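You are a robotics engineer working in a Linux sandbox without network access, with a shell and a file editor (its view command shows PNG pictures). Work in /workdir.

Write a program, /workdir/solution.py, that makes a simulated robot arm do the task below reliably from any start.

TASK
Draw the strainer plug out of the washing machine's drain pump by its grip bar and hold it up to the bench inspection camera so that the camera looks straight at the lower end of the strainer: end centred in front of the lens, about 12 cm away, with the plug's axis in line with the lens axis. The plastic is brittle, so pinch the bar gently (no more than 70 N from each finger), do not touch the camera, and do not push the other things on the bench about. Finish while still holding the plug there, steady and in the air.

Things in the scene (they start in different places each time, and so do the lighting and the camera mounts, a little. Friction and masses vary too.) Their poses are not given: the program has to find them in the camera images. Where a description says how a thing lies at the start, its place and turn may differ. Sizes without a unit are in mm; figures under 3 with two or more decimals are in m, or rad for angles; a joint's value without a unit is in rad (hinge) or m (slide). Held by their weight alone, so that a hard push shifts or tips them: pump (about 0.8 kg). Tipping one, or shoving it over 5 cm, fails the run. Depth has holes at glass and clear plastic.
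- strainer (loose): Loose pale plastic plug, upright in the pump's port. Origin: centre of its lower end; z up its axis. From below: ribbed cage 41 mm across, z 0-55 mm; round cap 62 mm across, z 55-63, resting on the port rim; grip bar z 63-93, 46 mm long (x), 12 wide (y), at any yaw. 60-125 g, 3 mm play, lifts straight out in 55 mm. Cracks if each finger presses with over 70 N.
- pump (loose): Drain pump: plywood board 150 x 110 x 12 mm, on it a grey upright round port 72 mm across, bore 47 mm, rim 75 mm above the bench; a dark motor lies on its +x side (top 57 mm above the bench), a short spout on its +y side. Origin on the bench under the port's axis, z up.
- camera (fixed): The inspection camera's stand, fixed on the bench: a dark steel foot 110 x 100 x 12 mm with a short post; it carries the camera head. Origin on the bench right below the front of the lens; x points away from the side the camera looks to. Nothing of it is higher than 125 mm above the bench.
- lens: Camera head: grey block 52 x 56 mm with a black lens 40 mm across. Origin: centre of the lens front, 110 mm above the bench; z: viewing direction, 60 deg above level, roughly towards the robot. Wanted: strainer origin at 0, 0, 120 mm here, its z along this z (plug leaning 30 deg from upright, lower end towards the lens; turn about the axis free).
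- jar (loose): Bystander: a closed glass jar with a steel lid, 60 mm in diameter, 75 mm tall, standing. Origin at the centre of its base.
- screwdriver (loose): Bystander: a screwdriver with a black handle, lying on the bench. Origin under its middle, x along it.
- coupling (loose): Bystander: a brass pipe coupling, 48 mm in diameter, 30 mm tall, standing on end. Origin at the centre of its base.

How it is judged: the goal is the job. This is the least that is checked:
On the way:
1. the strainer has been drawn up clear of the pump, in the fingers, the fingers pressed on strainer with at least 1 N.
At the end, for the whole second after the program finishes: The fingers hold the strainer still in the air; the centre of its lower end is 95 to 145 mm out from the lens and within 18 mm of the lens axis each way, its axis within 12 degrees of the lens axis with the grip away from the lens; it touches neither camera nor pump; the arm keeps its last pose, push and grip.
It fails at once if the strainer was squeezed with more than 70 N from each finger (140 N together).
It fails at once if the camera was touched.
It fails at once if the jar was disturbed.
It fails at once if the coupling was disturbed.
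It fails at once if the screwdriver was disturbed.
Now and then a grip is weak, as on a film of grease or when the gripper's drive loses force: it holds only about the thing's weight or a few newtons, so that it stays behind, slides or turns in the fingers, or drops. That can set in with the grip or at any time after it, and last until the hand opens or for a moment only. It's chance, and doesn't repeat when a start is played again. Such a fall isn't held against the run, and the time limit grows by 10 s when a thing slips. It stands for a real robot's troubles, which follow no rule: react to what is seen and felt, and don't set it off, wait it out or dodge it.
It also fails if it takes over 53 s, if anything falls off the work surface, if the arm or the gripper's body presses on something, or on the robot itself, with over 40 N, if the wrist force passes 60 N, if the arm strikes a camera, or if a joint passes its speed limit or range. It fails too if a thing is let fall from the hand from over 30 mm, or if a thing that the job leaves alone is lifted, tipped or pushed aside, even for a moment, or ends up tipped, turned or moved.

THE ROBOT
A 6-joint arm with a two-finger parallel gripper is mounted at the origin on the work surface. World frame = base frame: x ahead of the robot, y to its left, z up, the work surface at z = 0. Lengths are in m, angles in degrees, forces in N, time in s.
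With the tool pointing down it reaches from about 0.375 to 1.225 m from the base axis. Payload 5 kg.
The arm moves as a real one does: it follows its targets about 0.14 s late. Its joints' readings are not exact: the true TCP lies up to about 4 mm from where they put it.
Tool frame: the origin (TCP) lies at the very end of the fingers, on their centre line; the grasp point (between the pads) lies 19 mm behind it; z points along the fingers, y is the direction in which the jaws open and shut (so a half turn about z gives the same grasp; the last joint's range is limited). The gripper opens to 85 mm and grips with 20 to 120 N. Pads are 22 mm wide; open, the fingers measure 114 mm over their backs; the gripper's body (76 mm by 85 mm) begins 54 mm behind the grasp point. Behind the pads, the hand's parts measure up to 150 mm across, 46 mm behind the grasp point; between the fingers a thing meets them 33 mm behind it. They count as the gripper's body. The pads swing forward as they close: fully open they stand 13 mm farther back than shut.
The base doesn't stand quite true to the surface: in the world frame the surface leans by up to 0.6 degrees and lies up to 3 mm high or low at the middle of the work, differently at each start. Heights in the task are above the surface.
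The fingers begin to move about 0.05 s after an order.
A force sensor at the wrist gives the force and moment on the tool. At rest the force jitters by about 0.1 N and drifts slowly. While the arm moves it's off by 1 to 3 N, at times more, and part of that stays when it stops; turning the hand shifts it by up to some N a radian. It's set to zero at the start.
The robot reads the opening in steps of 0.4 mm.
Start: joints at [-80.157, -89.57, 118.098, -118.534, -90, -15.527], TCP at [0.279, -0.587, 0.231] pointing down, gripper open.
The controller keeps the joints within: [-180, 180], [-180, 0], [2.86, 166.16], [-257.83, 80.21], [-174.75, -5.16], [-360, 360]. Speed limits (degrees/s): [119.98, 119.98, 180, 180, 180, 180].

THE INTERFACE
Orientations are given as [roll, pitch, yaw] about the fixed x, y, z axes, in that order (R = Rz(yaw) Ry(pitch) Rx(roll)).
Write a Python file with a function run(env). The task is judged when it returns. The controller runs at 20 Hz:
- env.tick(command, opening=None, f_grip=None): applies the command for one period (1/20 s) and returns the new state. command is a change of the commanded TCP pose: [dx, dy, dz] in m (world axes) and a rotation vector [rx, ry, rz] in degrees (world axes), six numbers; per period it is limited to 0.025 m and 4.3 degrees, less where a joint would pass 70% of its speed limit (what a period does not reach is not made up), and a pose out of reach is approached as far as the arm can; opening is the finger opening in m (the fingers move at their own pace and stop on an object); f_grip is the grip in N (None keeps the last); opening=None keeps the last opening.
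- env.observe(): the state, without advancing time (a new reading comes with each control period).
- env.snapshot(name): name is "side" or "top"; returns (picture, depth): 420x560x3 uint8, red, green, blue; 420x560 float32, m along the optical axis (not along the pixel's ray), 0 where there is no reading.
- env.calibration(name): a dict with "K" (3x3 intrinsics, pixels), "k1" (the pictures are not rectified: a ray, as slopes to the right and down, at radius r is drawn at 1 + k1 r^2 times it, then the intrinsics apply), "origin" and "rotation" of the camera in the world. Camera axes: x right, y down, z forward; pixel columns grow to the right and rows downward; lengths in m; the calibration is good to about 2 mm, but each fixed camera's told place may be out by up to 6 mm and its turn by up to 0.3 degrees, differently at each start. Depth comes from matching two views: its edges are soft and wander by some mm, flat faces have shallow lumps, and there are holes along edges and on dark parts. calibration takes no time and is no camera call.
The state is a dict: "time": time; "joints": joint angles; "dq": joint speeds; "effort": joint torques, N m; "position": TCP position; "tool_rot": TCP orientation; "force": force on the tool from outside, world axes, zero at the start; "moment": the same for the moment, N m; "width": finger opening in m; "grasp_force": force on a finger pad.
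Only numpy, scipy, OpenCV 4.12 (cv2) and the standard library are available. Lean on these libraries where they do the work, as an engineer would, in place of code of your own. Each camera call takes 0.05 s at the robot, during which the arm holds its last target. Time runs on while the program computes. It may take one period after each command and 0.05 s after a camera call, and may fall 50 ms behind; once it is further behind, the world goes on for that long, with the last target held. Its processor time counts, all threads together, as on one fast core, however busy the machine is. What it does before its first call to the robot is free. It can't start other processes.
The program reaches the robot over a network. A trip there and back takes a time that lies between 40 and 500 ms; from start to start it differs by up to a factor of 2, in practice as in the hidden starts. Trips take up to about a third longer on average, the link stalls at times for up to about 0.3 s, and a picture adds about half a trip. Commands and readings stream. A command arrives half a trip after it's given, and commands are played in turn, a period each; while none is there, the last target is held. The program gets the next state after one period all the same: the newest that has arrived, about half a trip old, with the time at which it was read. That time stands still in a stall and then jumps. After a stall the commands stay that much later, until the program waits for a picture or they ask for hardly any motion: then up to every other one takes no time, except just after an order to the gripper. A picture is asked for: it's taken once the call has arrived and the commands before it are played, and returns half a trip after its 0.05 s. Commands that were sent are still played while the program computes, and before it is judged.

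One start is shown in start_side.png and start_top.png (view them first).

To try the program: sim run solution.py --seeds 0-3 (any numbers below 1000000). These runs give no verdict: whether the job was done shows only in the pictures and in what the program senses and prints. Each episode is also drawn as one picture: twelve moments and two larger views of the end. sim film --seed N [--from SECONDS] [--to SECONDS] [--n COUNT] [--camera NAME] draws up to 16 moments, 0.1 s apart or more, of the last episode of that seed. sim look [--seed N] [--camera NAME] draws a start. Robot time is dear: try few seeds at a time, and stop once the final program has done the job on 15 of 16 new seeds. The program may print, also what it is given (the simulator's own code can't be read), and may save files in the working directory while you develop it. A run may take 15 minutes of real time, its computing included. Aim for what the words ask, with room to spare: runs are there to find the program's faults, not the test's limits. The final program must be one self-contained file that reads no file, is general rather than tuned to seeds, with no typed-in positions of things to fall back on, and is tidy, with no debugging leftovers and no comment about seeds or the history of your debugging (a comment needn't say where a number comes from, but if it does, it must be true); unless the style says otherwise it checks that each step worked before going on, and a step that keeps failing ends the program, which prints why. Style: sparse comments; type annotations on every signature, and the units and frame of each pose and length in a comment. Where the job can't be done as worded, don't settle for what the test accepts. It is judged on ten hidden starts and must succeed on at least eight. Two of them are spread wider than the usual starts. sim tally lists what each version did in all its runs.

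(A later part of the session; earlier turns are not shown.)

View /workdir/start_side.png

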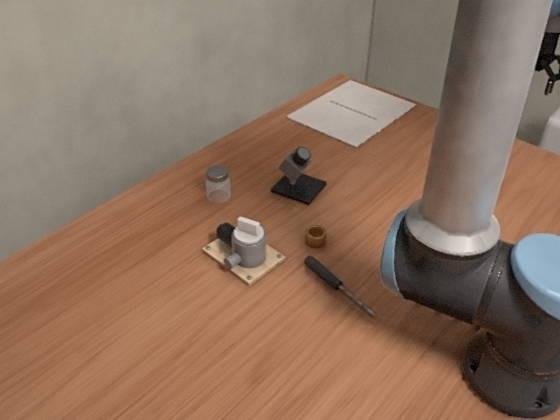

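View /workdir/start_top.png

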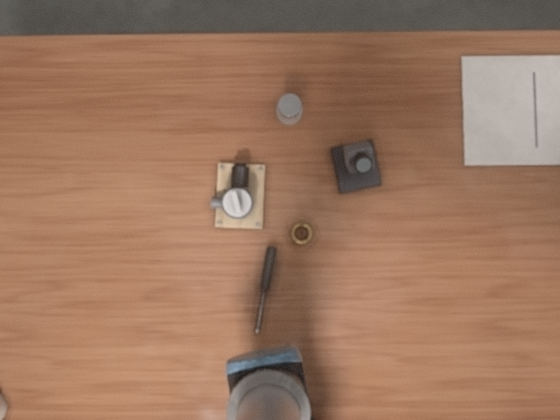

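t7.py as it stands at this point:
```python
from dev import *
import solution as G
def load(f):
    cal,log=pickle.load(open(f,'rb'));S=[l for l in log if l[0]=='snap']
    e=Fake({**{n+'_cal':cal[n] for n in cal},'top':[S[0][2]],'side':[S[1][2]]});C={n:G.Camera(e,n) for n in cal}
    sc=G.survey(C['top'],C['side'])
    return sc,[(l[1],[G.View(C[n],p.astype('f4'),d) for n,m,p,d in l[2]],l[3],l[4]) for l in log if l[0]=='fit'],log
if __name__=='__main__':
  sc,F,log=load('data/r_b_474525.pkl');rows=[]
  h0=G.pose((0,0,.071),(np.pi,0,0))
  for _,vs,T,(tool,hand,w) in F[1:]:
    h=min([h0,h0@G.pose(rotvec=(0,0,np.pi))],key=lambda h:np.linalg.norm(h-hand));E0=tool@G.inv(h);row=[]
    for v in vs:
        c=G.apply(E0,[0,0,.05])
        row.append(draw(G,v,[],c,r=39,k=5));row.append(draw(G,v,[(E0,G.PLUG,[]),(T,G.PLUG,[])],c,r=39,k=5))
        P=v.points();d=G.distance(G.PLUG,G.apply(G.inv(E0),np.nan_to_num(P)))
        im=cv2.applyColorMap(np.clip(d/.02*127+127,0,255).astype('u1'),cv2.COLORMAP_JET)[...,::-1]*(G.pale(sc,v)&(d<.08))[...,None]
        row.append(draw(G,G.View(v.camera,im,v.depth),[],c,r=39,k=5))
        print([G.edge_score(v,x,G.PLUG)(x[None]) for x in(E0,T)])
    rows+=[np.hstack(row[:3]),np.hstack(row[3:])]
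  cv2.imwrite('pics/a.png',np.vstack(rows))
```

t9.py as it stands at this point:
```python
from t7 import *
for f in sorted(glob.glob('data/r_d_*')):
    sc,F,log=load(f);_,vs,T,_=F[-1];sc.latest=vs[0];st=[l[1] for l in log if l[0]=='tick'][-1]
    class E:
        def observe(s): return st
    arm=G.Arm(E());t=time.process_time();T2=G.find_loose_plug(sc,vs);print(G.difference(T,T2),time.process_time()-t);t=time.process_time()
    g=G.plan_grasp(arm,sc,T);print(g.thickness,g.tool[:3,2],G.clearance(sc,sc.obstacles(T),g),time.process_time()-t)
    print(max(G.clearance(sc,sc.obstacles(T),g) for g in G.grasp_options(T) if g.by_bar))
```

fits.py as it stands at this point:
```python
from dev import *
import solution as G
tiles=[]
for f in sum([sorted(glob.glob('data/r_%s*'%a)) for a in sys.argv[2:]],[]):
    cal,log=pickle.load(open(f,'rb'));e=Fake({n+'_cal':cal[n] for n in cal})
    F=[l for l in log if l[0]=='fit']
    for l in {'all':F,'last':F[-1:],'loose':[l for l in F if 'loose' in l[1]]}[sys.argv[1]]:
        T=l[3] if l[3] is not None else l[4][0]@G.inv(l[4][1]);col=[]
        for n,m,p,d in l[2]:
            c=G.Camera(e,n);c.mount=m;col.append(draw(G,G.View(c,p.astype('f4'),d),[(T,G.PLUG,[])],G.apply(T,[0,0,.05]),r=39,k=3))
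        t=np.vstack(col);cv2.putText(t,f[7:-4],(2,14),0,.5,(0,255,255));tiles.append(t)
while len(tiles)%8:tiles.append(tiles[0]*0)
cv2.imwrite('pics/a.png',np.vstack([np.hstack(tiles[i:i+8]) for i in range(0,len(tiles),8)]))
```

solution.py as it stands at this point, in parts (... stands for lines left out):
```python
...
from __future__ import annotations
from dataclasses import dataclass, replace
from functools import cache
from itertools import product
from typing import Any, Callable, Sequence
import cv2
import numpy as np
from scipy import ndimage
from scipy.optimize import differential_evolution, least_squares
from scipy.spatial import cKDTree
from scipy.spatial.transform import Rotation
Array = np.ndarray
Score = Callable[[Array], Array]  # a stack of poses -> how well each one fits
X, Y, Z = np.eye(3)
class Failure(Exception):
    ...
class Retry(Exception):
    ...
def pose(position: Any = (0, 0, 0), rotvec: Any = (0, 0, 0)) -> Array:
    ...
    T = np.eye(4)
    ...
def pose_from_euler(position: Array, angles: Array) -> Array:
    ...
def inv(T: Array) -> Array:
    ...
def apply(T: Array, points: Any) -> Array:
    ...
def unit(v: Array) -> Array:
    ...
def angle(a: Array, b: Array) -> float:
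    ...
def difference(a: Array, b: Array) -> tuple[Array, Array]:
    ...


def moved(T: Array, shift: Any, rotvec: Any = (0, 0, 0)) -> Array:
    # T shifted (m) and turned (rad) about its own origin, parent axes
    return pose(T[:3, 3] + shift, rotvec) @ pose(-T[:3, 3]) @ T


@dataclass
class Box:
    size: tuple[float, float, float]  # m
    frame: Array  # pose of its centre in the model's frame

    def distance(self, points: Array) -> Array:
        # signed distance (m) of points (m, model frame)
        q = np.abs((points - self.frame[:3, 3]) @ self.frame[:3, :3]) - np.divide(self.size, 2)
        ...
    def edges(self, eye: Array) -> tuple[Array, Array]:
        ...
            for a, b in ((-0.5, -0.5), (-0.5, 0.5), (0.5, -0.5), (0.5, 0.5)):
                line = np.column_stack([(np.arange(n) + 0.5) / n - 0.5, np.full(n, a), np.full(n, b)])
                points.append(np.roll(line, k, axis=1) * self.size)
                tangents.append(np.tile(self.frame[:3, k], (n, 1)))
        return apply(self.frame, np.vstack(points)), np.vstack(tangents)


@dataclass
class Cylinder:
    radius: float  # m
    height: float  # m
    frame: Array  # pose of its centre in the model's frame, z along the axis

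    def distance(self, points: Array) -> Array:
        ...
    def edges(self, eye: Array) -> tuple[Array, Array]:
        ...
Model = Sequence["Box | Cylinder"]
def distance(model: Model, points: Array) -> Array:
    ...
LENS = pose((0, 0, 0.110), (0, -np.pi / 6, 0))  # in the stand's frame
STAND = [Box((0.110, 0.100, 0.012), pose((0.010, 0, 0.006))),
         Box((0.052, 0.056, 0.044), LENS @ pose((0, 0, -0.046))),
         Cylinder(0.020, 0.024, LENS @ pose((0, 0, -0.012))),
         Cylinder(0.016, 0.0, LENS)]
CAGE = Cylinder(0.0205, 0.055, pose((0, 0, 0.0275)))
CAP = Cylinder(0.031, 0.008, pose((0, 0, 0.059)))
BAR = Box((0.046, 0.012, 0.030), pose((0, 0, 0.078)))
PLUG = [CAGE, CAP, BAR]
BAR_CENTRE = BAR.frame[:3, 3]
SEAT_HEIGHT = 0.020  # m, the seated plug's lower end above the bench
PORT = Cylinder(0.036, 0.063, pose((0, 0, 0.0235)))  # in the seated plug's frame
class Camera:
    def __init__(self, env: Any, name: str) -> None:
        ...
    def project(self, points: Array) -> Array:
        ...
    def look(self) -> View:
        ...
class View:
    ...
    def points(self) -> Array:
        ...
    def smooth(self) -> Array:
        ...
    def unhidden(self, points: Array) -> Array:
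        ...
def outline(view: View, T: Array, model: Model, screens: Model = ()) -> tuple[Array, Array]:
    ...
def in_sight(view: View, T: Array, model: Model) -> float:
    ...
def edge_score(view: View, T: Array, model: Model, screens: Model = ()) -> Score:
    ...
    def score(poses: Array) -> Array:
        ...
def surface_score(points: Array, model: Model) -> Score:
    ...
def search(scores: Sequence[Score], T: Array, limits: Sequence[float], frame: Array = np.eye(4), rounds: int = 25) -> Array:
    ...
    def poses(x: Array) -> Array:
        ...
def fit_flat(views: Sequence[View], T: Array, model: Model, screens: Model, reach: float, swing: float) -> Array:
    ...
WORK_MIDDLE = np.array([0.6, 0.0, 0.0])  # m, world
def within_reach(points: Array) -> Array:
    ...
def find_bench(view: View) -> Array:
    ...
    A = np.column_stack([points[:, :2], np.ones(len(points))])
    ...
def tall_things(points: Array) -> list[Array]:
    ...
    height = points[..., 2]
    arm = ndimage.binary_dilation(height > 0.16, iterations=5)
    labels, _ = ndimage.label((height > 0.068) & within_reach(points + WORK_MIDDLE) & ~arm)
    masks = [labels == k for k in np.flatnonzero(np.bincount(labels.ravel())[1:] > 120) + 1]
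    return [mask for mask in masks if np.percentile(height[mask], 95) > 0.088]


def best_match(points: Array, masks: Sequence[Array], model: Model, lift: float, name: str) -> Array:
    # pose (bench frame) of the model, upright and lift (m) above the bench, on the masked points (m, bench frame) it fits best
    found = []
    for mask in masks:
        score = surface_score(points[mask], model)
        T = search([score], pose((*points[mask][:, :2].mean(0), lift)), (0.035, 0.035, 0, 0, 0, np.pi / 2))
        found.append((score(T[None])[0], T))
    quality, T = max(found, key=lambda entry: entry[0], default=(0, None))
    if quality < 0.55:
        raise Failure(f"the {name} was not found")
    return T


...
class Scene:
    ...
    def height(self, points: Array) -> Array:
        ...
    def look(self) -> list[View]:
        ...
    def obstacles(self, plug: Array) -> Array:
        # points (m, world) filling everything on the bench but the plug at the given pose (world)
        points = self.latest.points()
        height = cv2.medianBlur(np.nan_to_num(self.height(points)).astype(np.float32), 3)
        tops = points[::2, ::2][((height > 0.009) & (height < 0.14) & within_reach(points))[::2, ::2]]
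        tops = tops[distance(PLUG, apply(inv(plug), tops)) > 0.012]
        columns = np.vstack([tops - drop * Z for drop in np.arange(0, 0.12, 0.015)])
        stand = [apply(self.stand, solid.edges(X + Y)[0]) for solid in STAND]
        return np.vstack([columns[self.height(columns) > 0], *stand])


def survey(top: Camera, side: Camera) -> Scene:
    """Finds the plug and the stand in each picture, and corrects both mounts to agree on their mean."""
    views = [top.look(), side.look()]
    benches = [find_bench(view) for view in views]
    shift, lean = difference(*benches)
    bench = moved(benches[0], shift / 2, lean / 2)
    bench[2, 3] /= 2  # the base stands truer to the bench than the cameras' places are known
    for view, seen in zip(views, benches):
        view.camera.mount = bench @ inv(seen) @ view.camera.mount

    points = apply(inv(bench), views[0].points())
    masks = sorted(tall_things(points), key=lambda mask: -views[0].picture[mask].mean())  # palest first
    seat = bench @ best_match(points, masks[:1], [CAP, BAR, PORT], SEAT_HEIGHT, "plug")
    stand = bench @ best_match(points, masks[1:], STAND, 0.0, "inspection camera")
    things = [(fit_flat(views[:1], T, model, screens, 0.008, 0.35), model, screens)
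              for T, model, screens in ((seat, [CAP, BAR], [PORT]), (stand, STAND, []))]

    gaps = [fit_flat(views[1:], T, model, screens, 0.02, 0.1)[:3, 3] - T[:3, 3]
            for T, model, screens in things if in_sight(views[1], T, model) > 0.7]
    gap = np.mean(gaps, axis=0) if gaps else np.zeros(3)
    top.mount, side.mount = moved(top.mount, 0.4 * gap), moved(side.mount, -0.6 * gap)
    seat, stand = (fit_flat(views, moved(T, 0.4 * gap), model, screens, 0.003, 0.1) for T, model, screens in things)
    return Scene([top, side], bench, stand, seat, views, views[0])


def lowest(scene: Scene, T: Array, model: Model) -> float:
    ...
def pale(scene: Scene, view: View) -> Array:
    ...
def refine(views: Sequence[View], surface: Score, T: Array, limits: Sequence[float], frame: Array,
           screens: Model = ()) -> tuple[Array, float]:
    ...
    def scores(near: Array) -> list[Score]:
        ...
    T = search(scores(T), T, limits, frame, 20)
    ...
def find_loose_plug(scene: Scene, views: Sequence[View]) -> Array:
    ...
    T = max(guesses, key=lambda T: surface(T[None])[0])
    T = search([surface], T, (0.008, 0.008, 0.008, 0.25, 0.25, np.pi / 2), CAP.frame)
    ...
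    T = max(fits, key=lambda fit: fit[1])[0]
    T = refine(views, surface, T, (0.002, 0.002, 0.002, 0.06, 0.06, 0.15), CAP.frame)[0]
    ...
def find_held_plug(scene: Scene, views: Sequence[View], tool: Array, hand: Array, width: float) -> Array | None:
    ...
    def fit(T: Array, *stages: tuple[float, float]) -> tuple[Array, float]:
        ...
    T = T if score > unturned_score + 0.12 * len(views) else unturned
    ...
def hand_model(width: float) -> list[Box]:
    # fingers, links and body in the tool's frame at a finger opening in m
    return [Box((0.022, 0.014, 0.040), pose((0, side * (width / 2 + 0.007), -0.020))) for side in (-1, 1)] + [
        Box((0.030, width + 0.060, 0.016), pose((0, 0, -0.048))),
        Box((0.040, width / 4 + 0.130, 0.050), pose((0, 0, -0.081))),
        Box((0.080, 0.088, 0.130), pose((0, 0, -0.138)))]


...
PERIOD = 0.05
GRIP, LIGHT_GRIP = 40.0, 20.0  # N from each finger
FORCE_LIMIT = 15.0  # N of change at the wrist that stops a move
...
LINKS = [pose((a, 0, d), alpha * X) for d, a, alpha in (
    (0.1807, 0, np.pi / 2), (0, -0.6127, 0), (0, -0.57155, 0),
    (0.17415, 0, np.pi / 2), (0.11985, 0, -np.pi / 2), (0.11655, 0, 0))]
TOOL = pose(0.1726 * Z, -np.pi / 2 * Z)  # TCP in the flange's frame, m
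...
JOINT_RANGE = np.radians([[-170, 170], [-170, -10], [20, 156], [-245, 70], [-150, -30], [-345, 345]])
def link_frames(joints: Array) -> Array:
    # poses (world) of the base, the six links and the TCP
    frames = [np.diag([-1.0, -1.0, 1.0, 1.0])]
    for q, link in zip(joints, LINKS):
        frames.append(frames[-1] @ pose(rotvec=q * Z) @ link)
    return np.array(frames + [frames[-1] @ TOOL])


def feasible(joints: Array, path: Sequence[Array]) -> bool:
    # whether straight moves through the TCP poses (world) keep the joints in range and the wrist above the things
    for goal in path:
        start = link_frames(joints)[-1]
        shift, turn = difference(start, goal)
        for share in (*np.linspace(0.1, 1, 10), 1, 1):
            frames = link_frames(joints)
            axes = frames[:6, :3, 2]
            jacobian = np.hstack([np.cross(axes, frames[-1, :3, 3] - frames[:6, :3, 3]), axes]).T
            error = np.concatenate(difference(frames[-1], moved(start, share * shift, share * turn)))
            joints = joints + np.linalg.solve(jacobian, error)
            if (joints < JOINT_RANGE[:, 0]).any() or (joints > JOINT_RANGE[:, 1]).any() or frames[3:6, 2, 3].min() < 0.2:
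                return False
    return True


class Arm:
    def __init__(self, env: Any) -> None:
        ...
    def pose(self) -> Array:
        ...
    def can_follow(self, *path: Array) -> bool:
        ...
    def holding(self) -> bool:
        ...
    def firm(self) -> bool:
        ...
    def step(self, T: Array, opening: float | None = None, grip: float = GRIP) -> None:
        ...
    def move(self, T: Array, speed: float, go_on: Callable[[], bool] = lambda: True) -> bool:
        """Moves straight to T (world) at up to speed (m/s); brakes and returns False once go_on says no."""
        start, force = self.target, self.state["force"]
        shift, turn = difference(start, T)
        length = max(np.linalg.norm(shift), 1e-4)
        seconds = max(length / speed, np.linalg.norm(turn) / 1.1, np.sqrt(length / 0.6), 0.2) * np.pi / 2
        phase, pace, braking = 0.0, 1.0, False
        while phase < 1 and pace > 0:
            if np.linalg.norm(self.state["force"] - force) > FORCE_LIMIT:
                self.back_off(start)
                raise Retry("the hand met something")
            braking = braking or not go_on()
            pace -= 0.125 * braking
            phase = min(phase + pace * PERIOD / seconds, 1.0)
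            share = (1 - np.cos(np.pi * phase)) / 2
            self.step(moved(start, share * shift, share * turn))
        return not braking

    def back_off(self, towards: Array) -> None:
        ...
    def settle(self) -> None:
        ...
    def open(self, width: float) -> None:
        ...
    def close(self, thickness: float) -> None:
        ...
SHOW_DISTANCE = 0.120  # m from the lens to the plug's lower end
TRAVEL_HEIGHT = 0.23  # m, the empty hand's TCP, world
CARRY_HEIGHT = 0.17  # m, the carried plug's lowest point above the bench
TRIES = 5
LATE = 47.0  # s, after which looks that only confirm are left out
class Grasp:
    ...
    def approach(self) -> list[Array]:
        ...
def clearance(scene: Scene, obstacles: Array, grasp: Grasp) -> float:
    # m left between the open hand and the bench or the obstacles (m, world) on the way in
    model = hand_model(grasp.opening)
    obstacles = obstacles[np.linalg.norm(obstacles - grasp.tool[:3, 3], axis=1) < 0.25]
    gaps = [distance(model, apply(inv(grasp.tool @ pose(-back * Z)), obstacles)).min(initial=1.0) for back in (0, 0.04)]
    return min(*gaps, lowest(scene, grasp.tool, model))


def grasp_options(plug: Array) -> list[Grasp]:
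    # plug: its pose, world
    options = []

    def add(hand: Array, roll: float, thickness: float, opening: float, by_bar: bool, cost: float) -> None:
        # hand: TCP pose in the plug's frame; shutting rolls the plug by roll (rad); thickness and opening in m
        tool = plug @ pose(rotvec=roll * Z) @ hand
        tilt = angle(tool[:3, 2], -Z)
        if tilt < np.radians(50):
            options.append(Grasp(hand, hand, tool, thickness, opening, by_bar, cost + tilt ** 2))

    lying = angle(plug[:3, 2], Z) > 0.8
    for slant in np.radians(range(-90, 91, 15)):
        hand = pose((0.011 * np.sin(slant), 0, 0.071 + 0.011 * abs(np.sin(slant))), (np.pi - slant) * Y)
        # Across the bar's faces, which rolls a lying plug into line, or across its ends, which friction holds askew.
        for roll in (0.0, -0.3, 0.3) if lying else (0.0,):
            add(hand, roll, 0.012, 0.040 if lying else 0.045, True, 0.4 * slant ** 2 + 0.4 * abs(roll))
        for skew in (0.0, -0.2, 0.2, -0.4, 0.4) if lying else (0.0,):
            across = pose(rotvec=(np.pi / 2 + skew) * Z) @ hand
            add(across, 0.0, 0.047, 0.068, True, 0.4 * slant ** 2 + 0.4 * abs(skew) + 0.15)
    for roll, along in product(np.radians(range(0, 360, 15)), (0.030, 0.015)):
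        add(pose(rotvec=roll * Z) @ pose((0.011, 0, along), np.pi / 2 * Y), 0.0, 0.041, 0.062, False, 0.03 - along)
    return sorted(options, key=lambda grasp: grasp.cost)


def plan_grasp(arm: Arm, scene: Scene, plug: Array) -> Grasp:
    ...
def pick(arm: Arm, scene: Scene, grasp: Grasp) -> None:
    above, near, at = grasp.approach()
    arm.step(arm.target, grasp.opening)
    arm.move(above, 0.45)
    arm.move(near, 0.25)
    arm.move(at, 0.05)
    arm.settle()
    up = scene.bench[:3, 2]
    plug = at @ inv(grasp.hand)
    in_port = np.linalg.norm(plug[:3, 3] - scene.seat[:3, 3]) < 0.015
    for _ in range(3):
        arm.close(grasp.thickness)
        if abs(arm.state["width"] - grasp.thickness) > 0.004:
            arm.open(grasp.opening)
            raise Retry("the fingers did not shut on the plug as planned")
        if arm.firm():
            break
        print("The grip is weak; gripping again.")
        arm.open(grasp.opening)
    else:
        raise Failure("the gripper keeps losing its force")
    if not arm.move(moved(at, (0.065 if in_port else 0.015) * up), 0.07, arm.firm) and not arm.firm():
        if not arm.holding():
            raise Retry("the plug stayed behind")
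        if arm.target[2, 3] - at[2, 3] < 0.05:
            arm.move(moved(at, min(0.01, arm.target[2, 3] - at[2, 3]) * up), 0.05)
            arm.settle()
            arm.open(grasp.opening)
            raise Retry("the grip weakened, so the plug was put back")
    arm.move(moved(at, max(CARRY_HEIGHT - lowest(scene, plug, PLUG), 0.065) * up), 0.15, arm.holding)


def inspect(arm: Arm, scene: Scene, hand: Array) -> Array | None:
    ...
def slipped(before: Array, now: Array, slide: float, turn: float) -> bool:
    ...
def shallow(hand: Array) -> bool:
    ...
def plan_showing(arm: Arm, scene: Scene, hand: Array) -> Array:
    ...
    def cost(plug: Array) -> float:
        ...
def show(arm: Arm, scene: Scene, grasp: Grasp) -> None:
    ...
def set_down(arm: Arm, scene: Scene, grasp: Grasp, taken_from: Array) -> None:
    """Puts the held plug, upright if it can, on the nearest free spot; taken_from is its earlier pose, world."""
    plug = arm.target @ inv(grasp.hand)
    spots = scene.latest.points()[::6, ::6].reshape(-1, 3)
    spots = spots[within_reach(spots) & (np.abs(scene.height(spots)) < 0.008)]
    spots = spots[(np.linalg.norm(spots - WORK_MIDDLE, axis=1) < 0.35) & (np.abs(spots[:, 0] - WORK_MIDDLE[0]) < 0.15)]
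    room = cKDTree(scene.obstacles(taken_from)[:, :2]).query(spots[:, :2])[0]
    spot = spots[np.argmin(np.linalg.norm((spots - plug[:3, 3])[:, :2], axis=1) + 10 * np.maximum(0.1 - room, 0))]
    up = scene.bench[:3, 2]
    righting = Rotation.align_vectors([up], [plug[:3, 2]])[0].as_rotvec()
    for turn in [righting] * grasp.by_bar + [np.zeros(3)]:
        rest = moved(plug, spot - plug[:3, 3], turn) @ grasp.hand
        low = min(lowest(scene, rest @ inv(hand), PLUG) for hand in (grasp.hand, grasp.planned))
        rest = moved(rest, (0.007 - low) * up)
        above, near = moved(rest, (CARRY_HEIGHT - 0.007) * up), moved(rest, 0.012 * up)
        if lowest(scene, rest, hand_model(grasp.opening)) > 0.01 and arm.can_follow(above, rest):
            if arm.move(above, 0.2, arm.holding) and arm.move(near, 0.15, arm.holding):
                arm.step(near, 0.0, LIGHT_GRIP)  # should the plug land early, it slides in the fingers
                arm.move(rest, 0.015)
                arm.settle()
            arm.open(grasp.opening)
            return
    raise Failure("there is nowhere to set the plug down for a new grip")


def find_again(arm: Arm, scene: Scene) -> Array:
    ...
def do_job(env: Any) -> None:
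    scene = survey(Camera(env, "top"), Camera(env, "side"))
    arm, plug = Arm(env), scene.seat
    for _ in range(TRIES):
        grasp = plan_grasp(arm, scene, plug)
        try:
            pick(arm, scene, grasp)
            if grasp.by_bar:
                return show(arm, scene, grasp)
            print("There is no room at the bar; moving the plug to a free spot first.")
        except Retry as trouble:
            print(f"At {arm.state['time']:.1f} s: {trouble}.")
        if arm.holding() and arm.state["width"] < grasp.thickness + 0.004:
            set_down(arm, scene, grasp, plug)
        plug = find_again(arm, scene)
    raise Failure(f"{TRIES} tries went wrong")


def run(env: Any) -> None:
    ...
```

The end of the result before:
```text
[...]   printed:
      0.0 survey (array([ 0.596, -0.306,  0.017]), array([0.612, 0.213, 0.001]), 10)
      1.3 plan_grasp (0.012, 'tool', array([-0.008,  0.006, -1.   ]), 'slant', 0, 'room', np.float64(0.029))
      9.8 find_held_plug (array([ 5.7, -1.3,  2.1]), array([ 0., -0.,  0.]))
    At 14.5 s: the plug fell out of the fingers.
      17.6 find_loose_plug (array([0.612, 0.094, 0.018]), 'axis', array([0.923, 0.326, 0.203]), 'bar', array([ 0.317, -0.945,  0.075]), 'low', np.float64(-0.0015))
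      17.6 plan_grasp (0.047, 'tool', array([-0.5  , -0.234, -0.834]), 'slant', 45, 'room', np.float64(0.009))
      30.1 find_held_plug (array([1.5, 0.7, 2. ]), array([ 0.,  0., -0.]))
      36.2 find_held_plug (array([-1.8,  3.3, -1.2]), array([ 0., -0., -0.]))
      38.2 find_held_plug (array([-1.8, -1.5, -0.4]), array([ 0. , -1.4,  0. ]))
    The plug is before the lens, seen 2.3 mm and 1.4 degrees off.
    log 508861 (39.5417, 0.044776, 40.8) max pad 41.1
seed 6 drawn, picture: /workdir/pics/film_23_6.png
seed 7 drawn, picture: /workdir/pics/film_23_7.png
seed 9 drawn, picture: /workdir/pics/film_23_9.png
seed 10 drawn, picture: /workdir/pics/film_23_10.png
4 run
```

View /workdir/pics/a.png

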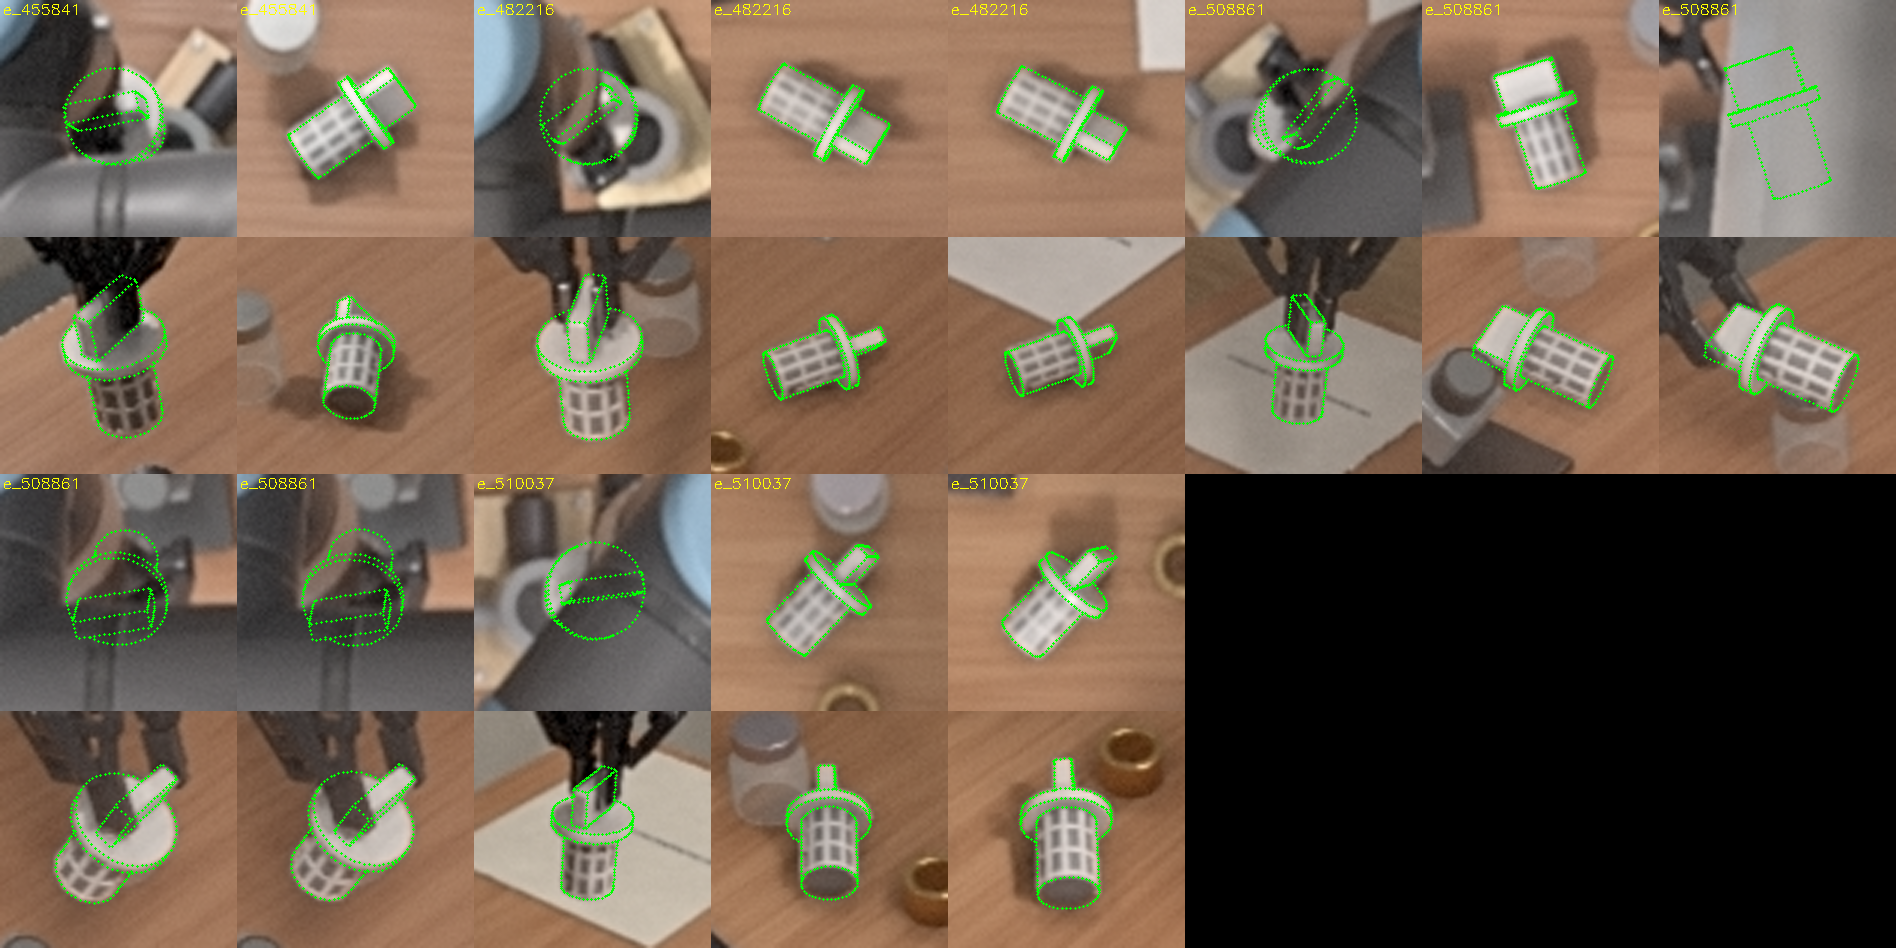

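```bash
cd /workdir; python3 - <<'E'
s=open('solution.py').read()
def rep(a,b,new):
    global s
    i=s.index(a);j=s.index(b,i);s=s[:i]+new+s[j:]
rep("    for slant in np.radians(range(-90","    return sorted(options",'''    for slant, past in product(np.radians(range(-90, 91, 15)), (0.011, 0.006, 0.0)):  # past: m beyond the plug's axis
        hand = pose((past * np.sin(slant), 0, 0.071 + 0.011 * abs(np.sin(slant))), (np.pi - slant) * Y)
        cost = 0.4 * slant ** 2 + 15 * (0.011 - past)
        # Across the bar's faces, which rolls a lying plug into line, or across its ends, which friction holds askew.
        for roll in (0.0, -0.2, 0.2, -0.4, 0.4) if lying else (0.0,):
            add(hand, roll, 0.012, 0.045, True, cost + 0.4 * abs(roll))
            if past > 0:
                add(pose(rotvec=(np.pi / 2 + roll) * Z) @ hand, 0.0, 0.046, 0.068, True, cost + 0.4 * abs(roll) + 0.15)
    downward = np.arctan2(-plug[2, 1], -plug[2, 0])
    for roll, along in product((0.0, -0.2, 0.2), (0.030, 0.015)):
        add(pose(rotvec=(downward + roll) * Z) @ pose((0.008, 0, along), np.pi / 2 * Y), 0.0, 0.041, 0.062, False, -along)
''')
rep("    model = hand_model(grasp.opening)\n    obstacles","def grasp_options",'''    obstacles = obstacles[np.linalg.norm(obstacles - grasp.tool[:3, 3], axis=1) < 0.25]
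    gaps = []
    for width, back in ((grasp.thickness, 0.0), (grasp.opening, 0.0), (grasp.opening, 0.04)):
        tool, model = grasp.tool @ pose(-back * Z), hand_model(width)
        gaps += [distance(model, apply(inv(tool), obstacles)).min(initial=1.0), lowest(scene, tool, model)]
    return min(gaps)


''')
s=s.replace("m left between the open hand and","m left between the hand and")
s=s.replace('''    return [Box((0.022, 0.014, 0.040), pose((0, side * (width / 2 + 0.007), -0.020))) for side in (-1, 1)] + [''','''    middle = -0.020 - 0.013 * (width / 0.085) ** 3  # the pads swing back as they open
    return [Box((0.022, 0.014, 0.040), pose((0, side * (width / 2 + 0.007), middle))) for side in (-1, 1)] + [''')
s=s.replace("if abs(arm.state[\"width\"] - grasp.thickness) > 0.004","if abs(arm.state[\"width\"] - grasp.thickness) > 0.005").replace("< grasp.thickness + 0.004","< grasp.thickness + 0.006")
open('solution.py','w').write(s)
E
cat > t9.py <<'E'
from t7 import *
for f in sorted(glob.glob('data/r_[de]_*')):
  sc,F,log=load(f);st=[l[1] for l in log if l[0]=='tick'][0]
  for nm,vs,T,_ in F:
    if 'loose' not in nm:continue
    sc.latest=vs[0]
    class E:
        def observe(s): return st
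    arm=G.Arm(E());t=time.process_time();ob=sc.obstacles(T)
    try:g=G.plan_grasp(arm,sc,T);print(f,g.thickness,g.tool[:3,2],g.hand[:3,3],'%.4f t%.2f'%(G.clearance(sc,ob,g),time.process_time()-t))
    except G.Failure as e:print(f,e)
    O=G.grasp_options(T)
    print('    best bar %.4f cage %.4f'%tuple(max(G.clearance(sc,ob,g) for g in O if g.by_bar==b) for b in(1,0)),'bench only %.4f'%max(G.clearance(sc,ob[:0],g) for g in O if g.by_bar),'nearest',np.sort(G.distance(G.PLUG,G.apply(G.inv(T),ob)))[[0,3,10,30]])
E
OMP_NUM_THREADS=1 python3 t9.py
```

```text
data/r_d_455841.pkl 0.046 [ 0.082   0.599  -0.7965] [-0.001   0.0051  0.0805] 0.0075 t0.36
    best bar 0.0094 cage 0.0118 bench only 0.0310 nearest [0.0108 0.0182 0.0208 0.0245]
data/r_d_510037.pkl 0.041 [ 0.1381 -0.1431 -0.98  ] [-0.008  -0.0004  0.03  ] 0.0164 t0.47
    best bar 0.0039 cage 0.0164 bench only 0.0342 nearest [0.0186 0.0201 0.0226 0.0261]
data/r_e_455841.pkl 0.046 [ 0.4054  0.4054 -0.8193] [0.0023 0.0053 0.0816] 0.0081 t0.43
    best bar 0.0081 cage 0.0090 bench only 0.0303 nearest [0.0149 0.0234 0.0374 0.0414]
data/r_e_482216.pkl 0.046 [-0.1368  0.4475 -0.8837] [ 0.0037 -0.0088  0.0805] 0.0139 t0.10
    best bar 0.0191 cage 0.0176 bench only 0.0271 nearest [0.0134 0.0147 0.0625 0.0661]
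data/r_e_482216.pkl 0.046 [-0.0289  0.661  -0.7498] [ 0.0017 -0.0039  0.0788] 0.0075 t0.31
    best bar 0.0116 cage 0.0143 bench only 0.0291 nearest [0.0117 0.0131 0.0212 0.1035]
data/r_e_508861.pkl 0.046 [-0.4997 -0.2342 -0.8339] [0.     0.0078 0.0788] 0.0081 t0.32
    best bar 0.0110 cage 0.0127 bench only 0.0284 nearest [0.0143 0.017  0.03   0.0346]
data/r_e_510037.pkl 0.041 [ 0.1403 -0.1376 -0.9805] [0.008  0.0001 0.03  ] 0.0166 t0.48
    best bar 0.0054 cage 0.0166 bench only 0.0348 nearest [0.018  0.0192 0.0227 0.0256]
data/r_e_510037.pkl 0.012 [-0.2424  0.1876 -0.9519] [0.0095 0.     0.0805] 0.0183 t0.04
    best bar 0.0294 cage 0.0131 bench only 0.0352 nearest [0.0124 0.029  0.0344 0.0399]
```

```bash
cd /workdir; python3 - <<'E'
s=open('solution.py').read()
def rep(a,b,new):
    global s
    i=s.index(a);j=s.index(b,i);s=s[:i]+new+s[j:]
rep("        tops = points[::2","        columns =",'''        raised = (height > 0.009) & (height < 0.14) & within_reach(points)
        raised[::2, ::2] = raised[1::2, 1::2] = False
        margin = np.where(self.latest.smooth()[raised], 0.012, 0.024)
        tops = points[raised][distance(PLUG, apply(inv(plug), points[raised])) > margin]
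''')
open('solution.py','w').write(s)
E
OMP_NUM_THREADS=1 python3 t9.py;(cat solution.py rec.py fault.py; echo "TAG='f';MODE='drop';DELAY=2.0") > try.py; sim run try.py --seeds 7,9,11; python3 fits.py all f_
```

View /workdir/pics/a.png

```text
data/r_d_455841.pkl 0.046 [ 0.082   0.599  -0.7965] [-0.001   0.0051  0.0805] 0.0075 t0.46
    best bar 0.0094 cage 0.0118 bench only 0.0310 nearest [0.0183 0.019  0.0209 0.0234]
data/r_d_510037.pkl 0.041 [ 0.1381 -0.1431 -0.98  ] [-0.008  -0.0004  0.03  ] 0.0164 t0.62
    best bar 0.0042 cage 0.0164 bench only 0.0342 nearest [0.0122 0.019  0.0204 0.0232]
data/r_e_455841.pkl 0.012 [-0.2855  0.1842 -0.9405] [0.0095 0.     0.0805] 0.0182 t0.06
    best bar 0.0243 cage 0.0093 bench only 0.0303 nearest [0.0133 0.0363 0.0374 0.0399]
data/r_e_482216.pkl 0.012 [ 0.4137  0.1004 -0.9049] [0.0095 0.     0.0805] 0.0158 t0.06
    best bar 0.0271 cage 0.0176 bench only 0.0271 nearest [0.0618 0.062  0.0634 0.0667]
data/r_e_482216.pkl 0.012 [ 0.308   0.1466 -0.94  ] [0.0095 0.     0.0805] 0.0173 t0.06
    best bar 0.0291 cage 0.0143 bench only 0.0291 nearest [0.0965 0.0973 0.0998 0.1082]
data/r_e_508861.pkl 0.046 [-0.5473 -0.1014 -0.8307] [-0.0015  0.0076  0.0788] 0.0162 t0.10
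    best bar 0.0176 cage 0.0127 bench only 0.0284 nearest [0.0158 0.0298 0.0309 0.0348]
data/r_e_510037.pkl 0.041 [ 0.1403 -0.1376 -0.9805] [0.008  0.0001 0.03  ] 0.0166 t0.67
    best bar 0.0048 cage 0.0166 bench only 0.0348 nearest [0.0158 0.0179 0.02   0.0227]
data/r_e_510037.pkl 0.012 [-0.2424  0.1876 -0.9519] [0.0095 0.     0.0805] 0.0167 t0.07
    best bar 0.0278 cage 0.0163 bench only 0.0352 nearest [0.027  0.0286 0.0316 0.0356]
seed 7: stopped at 53.00 s: out of time (53.0 s, 4.67 s of it while the program computed)
  peaks (forces smoothed over 0.04 s; joint_speed as a share of its limit): {'wrist_N': 3.24, 'joint_speed': 0.45}
  printed:
      0.0 survey (array([0.632, 0.242, 0.021]), array([ 0.536, -0.243, -0.003]), 9)
      1.2 plan_grasp (0.012, 'tool', array([ 0.007,  0.007, -1.   ]), 'slant', 0, 'room', np.float64(0.033))
      11.6 find_held_plug (array([-0.5, -1.1, -2. ]), array([ 0.,  0., -0.]))
    At 16.5 s: the plug fell out of the fingers.
      18.5 find_loose_plug (array([ 0.625, -0.015,  0.017]), 'axis', array([ 0.868, -0.443,  0.223]), 'bar', array([ 0.47 ,  0.878, -0.086]), 'low', np.float64(-0.0022))
      18.5 plan_grasp (0.041, 'tool', array([ 0.198, -0.101, -0.975]), 'slant', 90, 'room', np.float64(0.011))
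    There is no room at the bar; moving the plug to a free spot first.
      38.8 find_loose_plug (array([0.576, 0.026, 0.016]), 'axis', array([ 0.866, -0.447,  0.223]), 'bar', array([-0.489, -0.85 ,  0.197]), 'low', np.float64(-0.0024))
      38.8 plan_grasp (0.046, 'tool', array([-0.263,  0.133, -0.956]), 'slant', 60, 'room', np.float64(0.014))
    log 455841 (52.85, 0.044776, 40.9) max pad 41.3
seed 9: ran (36.18 s, 4.56 s of it while the program computed)
  peaks (forces smoothed over 0.04 s; joint_speed as a share of its limit): {'wrist_N': 8.47, 'joint_speed': 0.47}
  printed:
      0.0 survey (array([0.565, 0.213, 0.017]), array([ 0.669, -0.15 , -0.003]), 13)
      1.2 plan_grasp (0.012, 'tool', array([-0.008, -0.002, -1.   ]), 'slant', 0, 'room', np.float64(0.028))
      11.0 find_held_plug (array([ 0.8, -5.1, -0.7]), array([ 0., -0.,  0.]))
    At 15.2 s: the plug fell out of the fingers.
      17.4 find_loose_plug (array([ 0.552, -0.2  ,  0.017]), 'axis', array([-0.674, -0.705,  0.22 ]), 'bar', array([ 0.457, -0.632, -0.626]), 'low', np.float64(-0.0009))
      17.4 plan_grasp (0.046, 'tool', array([ 0.028,  0.395, -0.918]), 'slant', 60, 'room', np.float64(0.016))
      28.3 find_held_plug (array([0.5, 0.2, 1.8]), array([-0.,  0., -0.]))
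      31.7 find_held_plug (array([ 0.3,  2.3, -5.5]), array([-0., -0.,  0.]))
      33.6 find_held_plug (array([-0.3, -1.9,  0.7]), array([-0.,  0.,  0.]))
    The plug is before the lens, seen 2.0 mm and 0.0 degrees off.
    log 482216 (34.7167, 0.044776, 40.9) max pad 40.9
seed 11: ran (40.47 s, 4.54 s of it while the program computed)
  peaks (forces smoothed over 0.04 s; joint_speed as a share of its limit): {'wrist_N': 3.21, 'joint_speed': 0.61}
  printed:
      0.0 survey (array([ 0.523, -0.209,  0.021]), array([ 0.51 ,  0.337, -0.001]), -11)
      1.1 plan_grasp (0.012, 'tool', array([ 0.003, -0.004, -1.   ]), 'slant', 0, 'room', np.float64(0.043))
      9.7 find_held_plug (array([3.4, 4.6, 2.1]), array([-0., -0., -0.]))
    At 14.1 s: the plug fell out of the fingers.
      17.5 find_loose_plug (array([0.529, 0.124, 0.018]), 'axis', array([ 0.839, -0.502,  0.212]), 'bar', array([-0.046, -0.454, -0.89 ]), 'low', np.float64(-0.0019))
      17.5 plan_grasp (0.012, 'tool', array([-0.365, -0.008, -0.931]), 'slant', 60, 'room', np.float64(0.017))
      29.0 find_held_plug (array([5.5, 4.2, 6.3]), array([-0. ,  3.7, -0. ]))
      34.4 find_held_plug (array([ 1.9, -6.9, -1.4]), array([0., 0., 0.]))
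      36.3 find_held_plug (array([ 5.1,  2.1, -1.9]), array([0., 0., 0.]))
      38.0 find_held_plug (array([ 0.6, -0.2, -0.7]), array([-0.,  0., -0.]))
    The plug is before the lens, seen 0.9 mm and 0.0 degrees off.
    log 465486 (39.0083, 0.011194, 45.5) max pad 45.5
seed 7 drawn, picture: /workdir/pics/film_26_7.png
seed 9 drawn, picture: /workdir/pics/film_26_9.png
seed 11 drawn, picture: /workdir/pics/film_26_11.png
3 run
```

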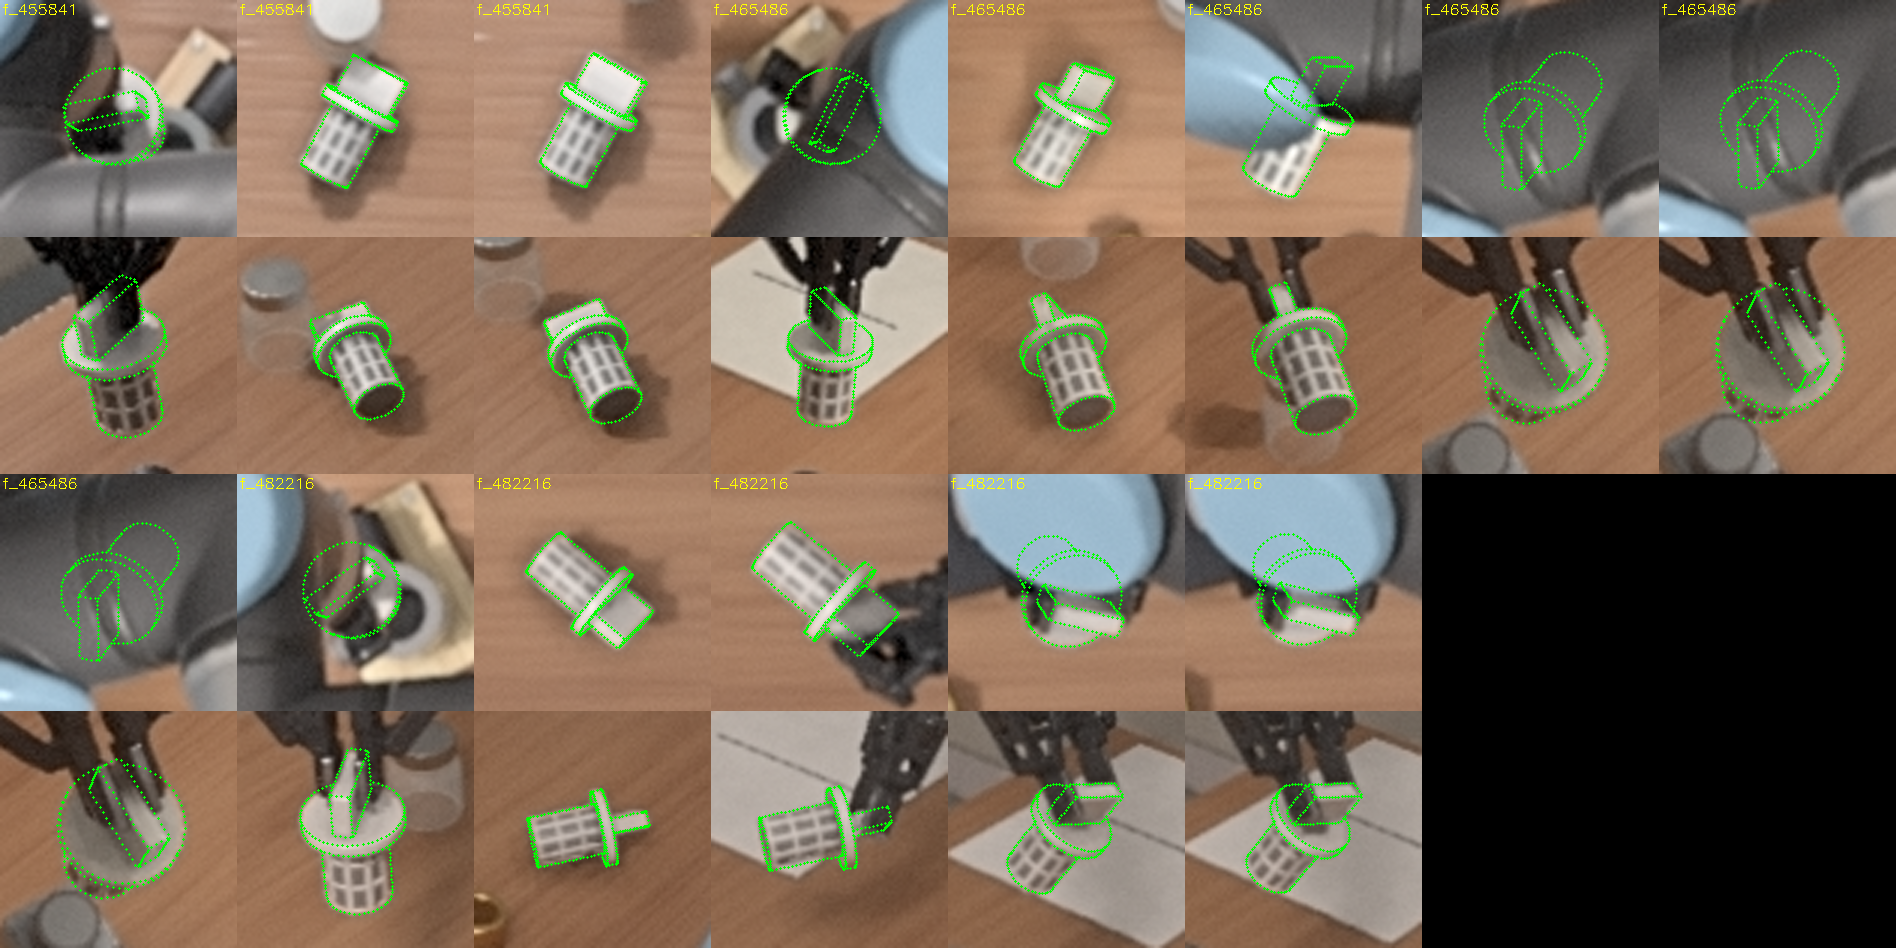

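```bash
cd /workdir; python3 - <<'E'
s=open('solution.py').read()
def rep(a,b,new):
    global s
    i=s.index(a);j=s.index(b,i);s=s[:i]+new+s[j:]
s=s.replace('''def feasible(''','''def between(a: Array, b: Array, share: float) -> Array:
    # the TCP pose (world) a share of the way from a to b, swinging round the base rather than cutting close to it
    ends = np.array([(np.hypot(*T[:2, 3]), np.arctan2(T[1, 3], T[0, 3]), T[2, 3]) for T in (a, b)])
    radius, bearing, z = ends[0] + share * (ends[1] - ends[0])
    return moved(a, (radius * np.cos(bearing), radius * np.sin(bearing), z) - a[:3, 3], share * difference(a, b)[1])


def feasible(''')
s=s.replace("whether straight moves through","whether moves through").replace('''        shift, turn = difference(start, goal)
''','').replace("moved(start, share * shift, share * turn)))\n            joints","between(start, goal, share)))\n            joints")
rep('        """Moves straight to T','        phase, pace','''        """Moves to T (world) at up to speed (m/s); brakes and returns False once go_on says no."""
        start, force = self.target, self.state["force"]
        length = 10 * np.linalg.norm(difference(between(start, T, 0.45), between(start, T, 0.55))[0])
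        turn = np.linalg.norm(difference(start, T)[1])
        seconds = max(length / speed, turn / 1.1, np.sqrt(length / 0.6), 0.2) * np.pi / 2
''')
s=s.replace('''            share = (1 - np.cos(np.pi * phase)) / 2
            self.step(moved(start, share * shift, share * turn))''','''            self.step(between(start, T, (1 - np.cos(np.pi * phase)) / 2))''')
s=s.replace('''    plug = arm.target @ inv(grasp.hand)
    spots =''','''    up = scene.bench[:3, 2]
    rise = CARRY_HEIGHT - lowest(scene, arm.target @ inv(grasp.hand), PLUG)
    if rise > 0.03:
        arm.move(moved(arm.target, rise * up), 0.1)
    plug = arm.target @ inv(grasp.hand)
    spots =''').replace("    up = scene.bench[:3, 2]\n    righting","    righting")
rep("def best_match(","@dataclass\nclass Scene",'''def take_best(points: Array, masks: list[Array], bias: Callable[[Array], float], model: Model, lift: float, name: str) -> Array:
    """Removes from masks the one whose points (m, bench frame) best fit the model, upright and lift (m) above the bench.

    Returns the model's pose there, bench frame. bias is added to each mask's score.
    """
    found = []
    for index, mask in enumerate(masks):
        score = surface_score(points[mask], model)
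        T = search([score], pose((*points[mask][:, :2].mean(0), lift)), (0.035, 0.035, 0, 0, 0, np.pi / 2))
        if (quality := score(T[None])[0]) > 0.6:
            found.append((quality + bias(mask), index, T))
    if not found:
        raise Failure(f"the {name} was not found")
    _, index, T = max(found)
    del masks[index]
    return T


''')
rep("    masks = sorted(tall","    things = [",'''    masks, paleness = tall_things(points), views[0].picture.mean(2) / 800
    seat = bench @ take_best(points, masks, lambda mask: paleness[mask].mean(), [CAP, BAR, PORT], SEAT_HEIGHT, "plug")
    stand = bench @ take_best(points, masks, lambda mask: -paleness[mask].mean(), STAND, 0.0, "inspection camera")
''')
open('solution.py','w').write(s)
E
cat > t10.py <<'E'
from t7 import *
seen={f[-10:-4]:f for f in sorted(glob.glob('data/r_*'))};ims=[]
for k,f in seen.items():
    sc,F,log=load(f);P=G.apply(G.inv(sc.bench),sc.first[0].points());M=G.tall_things(P)
    print(k,sc.seat[:2,3],sc.stand[:2,3],[(int(m.sum()),P[m].mean(0).round(2),int(sc.first[0].picture[m].mean())) for m in M])
    im=sc.first[0].picture.astype('u1')[...,::-1].copy();im[(P[...,2]>.02)&~np.any(M,0)]//=2
    for m in M:im[m]=(0,255,0)
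    ims.append(cv2.resize(im,None,fx=.8,fy=.8))
cv2.imwrite('pics/a.png',np.vstack([np.hstack(ims[i:i+4]) for i in(0,4,8)]))
st=[l[1] for l in log if l[0]=='tick'][0]
class E:
    def observe(s): return st
bad=0;rng=np.random.default_rng(0);sc.obstacles=lambda p:np.zeros((0,3))
for i in range(150):
    p=[rng.uniform(.42,.85),rng.uniform(-.45,.45),.02];c=[rng.uniform(.45,.85),rng.uniform(-.45,.45),0];y=rng.uniform(-.8,.8)
    arm=G.Arm(E());sc.seat=G.pose(p,G.Z*rng.uniform(-3,3));sc.stand=G.pose(c,G.Z*y)
    try:
        g=G.plan_grasp(arm,sc,sc.seat);up=G.moved(g.tool,G.Z*.15)
        arm.target=up;arm.can_follow=lambda *P,a=g.approach():G.feasible(np.radians(st['joints']),[*a,up,*P])
        G.plan_showing(arm,sc,g.hand);assert abs(g.hand[2,2]+1)<1e-6
    except Exception as e: print(np.array(p),np.array(c),round(y,2),repr(e))
E
OMP_NUM_THREADS=1 python3 t10.py
```

View /workdir/pics/a.png

```text
471582 [ 0.5292 -0.2953] [0.631  0.2303] [(471, array([0.05, 0.22, 0.09]), 109), (681, array([-0.07, -0.29,  0.09]), 178)]
472888 [0.6539 0.2655] [ 0.6273 -0.2663] [(685, array([0.05, 0.26, 0.09]), 183), (407, array([ 0.05, -0.26,  0.09]), 103)]
475422 [0.6589 0.1737] [ 0.6456 -0.1271] [(692, array([0.06, 0.17, 0.09]), 179), (521, array([ 0.07, -0.13,  0.1 ]), 119)]
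481134 [ 0.625  -0.3119] [0.6736 0.1968] [(478, array([0.1 , 0.2 , 0.09]), 122), (732, array([ 0.02, -0.31,  0.09]), 191)]
455841 [0.6321 0.2415] [ 0.5357 -0.2429] [(715, array([0.03, 0.24, 0.09]), 177), (540, array([-0.04, -0.23,  0.09]), 121)]
472441 [ 0.6063 -0.1991] [0.6406 0.1274] [(470, array([0.06, 0.12, 0.09]), 98), (627, array([ 0.  , -0.2 ,  0.09]), 180)]
474525 [0.6555 0.0787] [ 0.7065 -0.1074] [(368, array([ 0.13, -0.11,  0.09]), 101), (681, array([0.05, 0.08, 0.09]), 190)]
482216 [0.5649 0.2131] [ 0.6693 -0.1496] [(374, array([ 0.09, -0.14,  0.09]), 112), (651, array([-0.04,  0.21,  0.09]), 194)]
498182 [ 0.5548 -0.248 ] [0.5702 0.1574] [(471, array([-0.  ,  0.15,  0.09]), 106), (684, array([-0.04, -0.25,  0.09]), 154)]
510037 [ 0.5994 -0.2439] [0.669  0.2271] [(519, array([0.09, 0.22, 0.09]), 116), (781, array([-0.  , -0.24,  0.09]), 170)]
508861 [ 0.5959 -0.306 ] [0.6117 0.2132] [(472, array([0.04, 0.21, 0.09]), 108), (690, array([-0.01, -0.3 ,  0.09]), 177)]
465486 [ 0.5234 -0.2092] [0.5096 0.3367] [(503, array([-0.07,  0.32,  0.09]), 97), (693, array([-0.08, -0.21,  0.09]), 179)]
```

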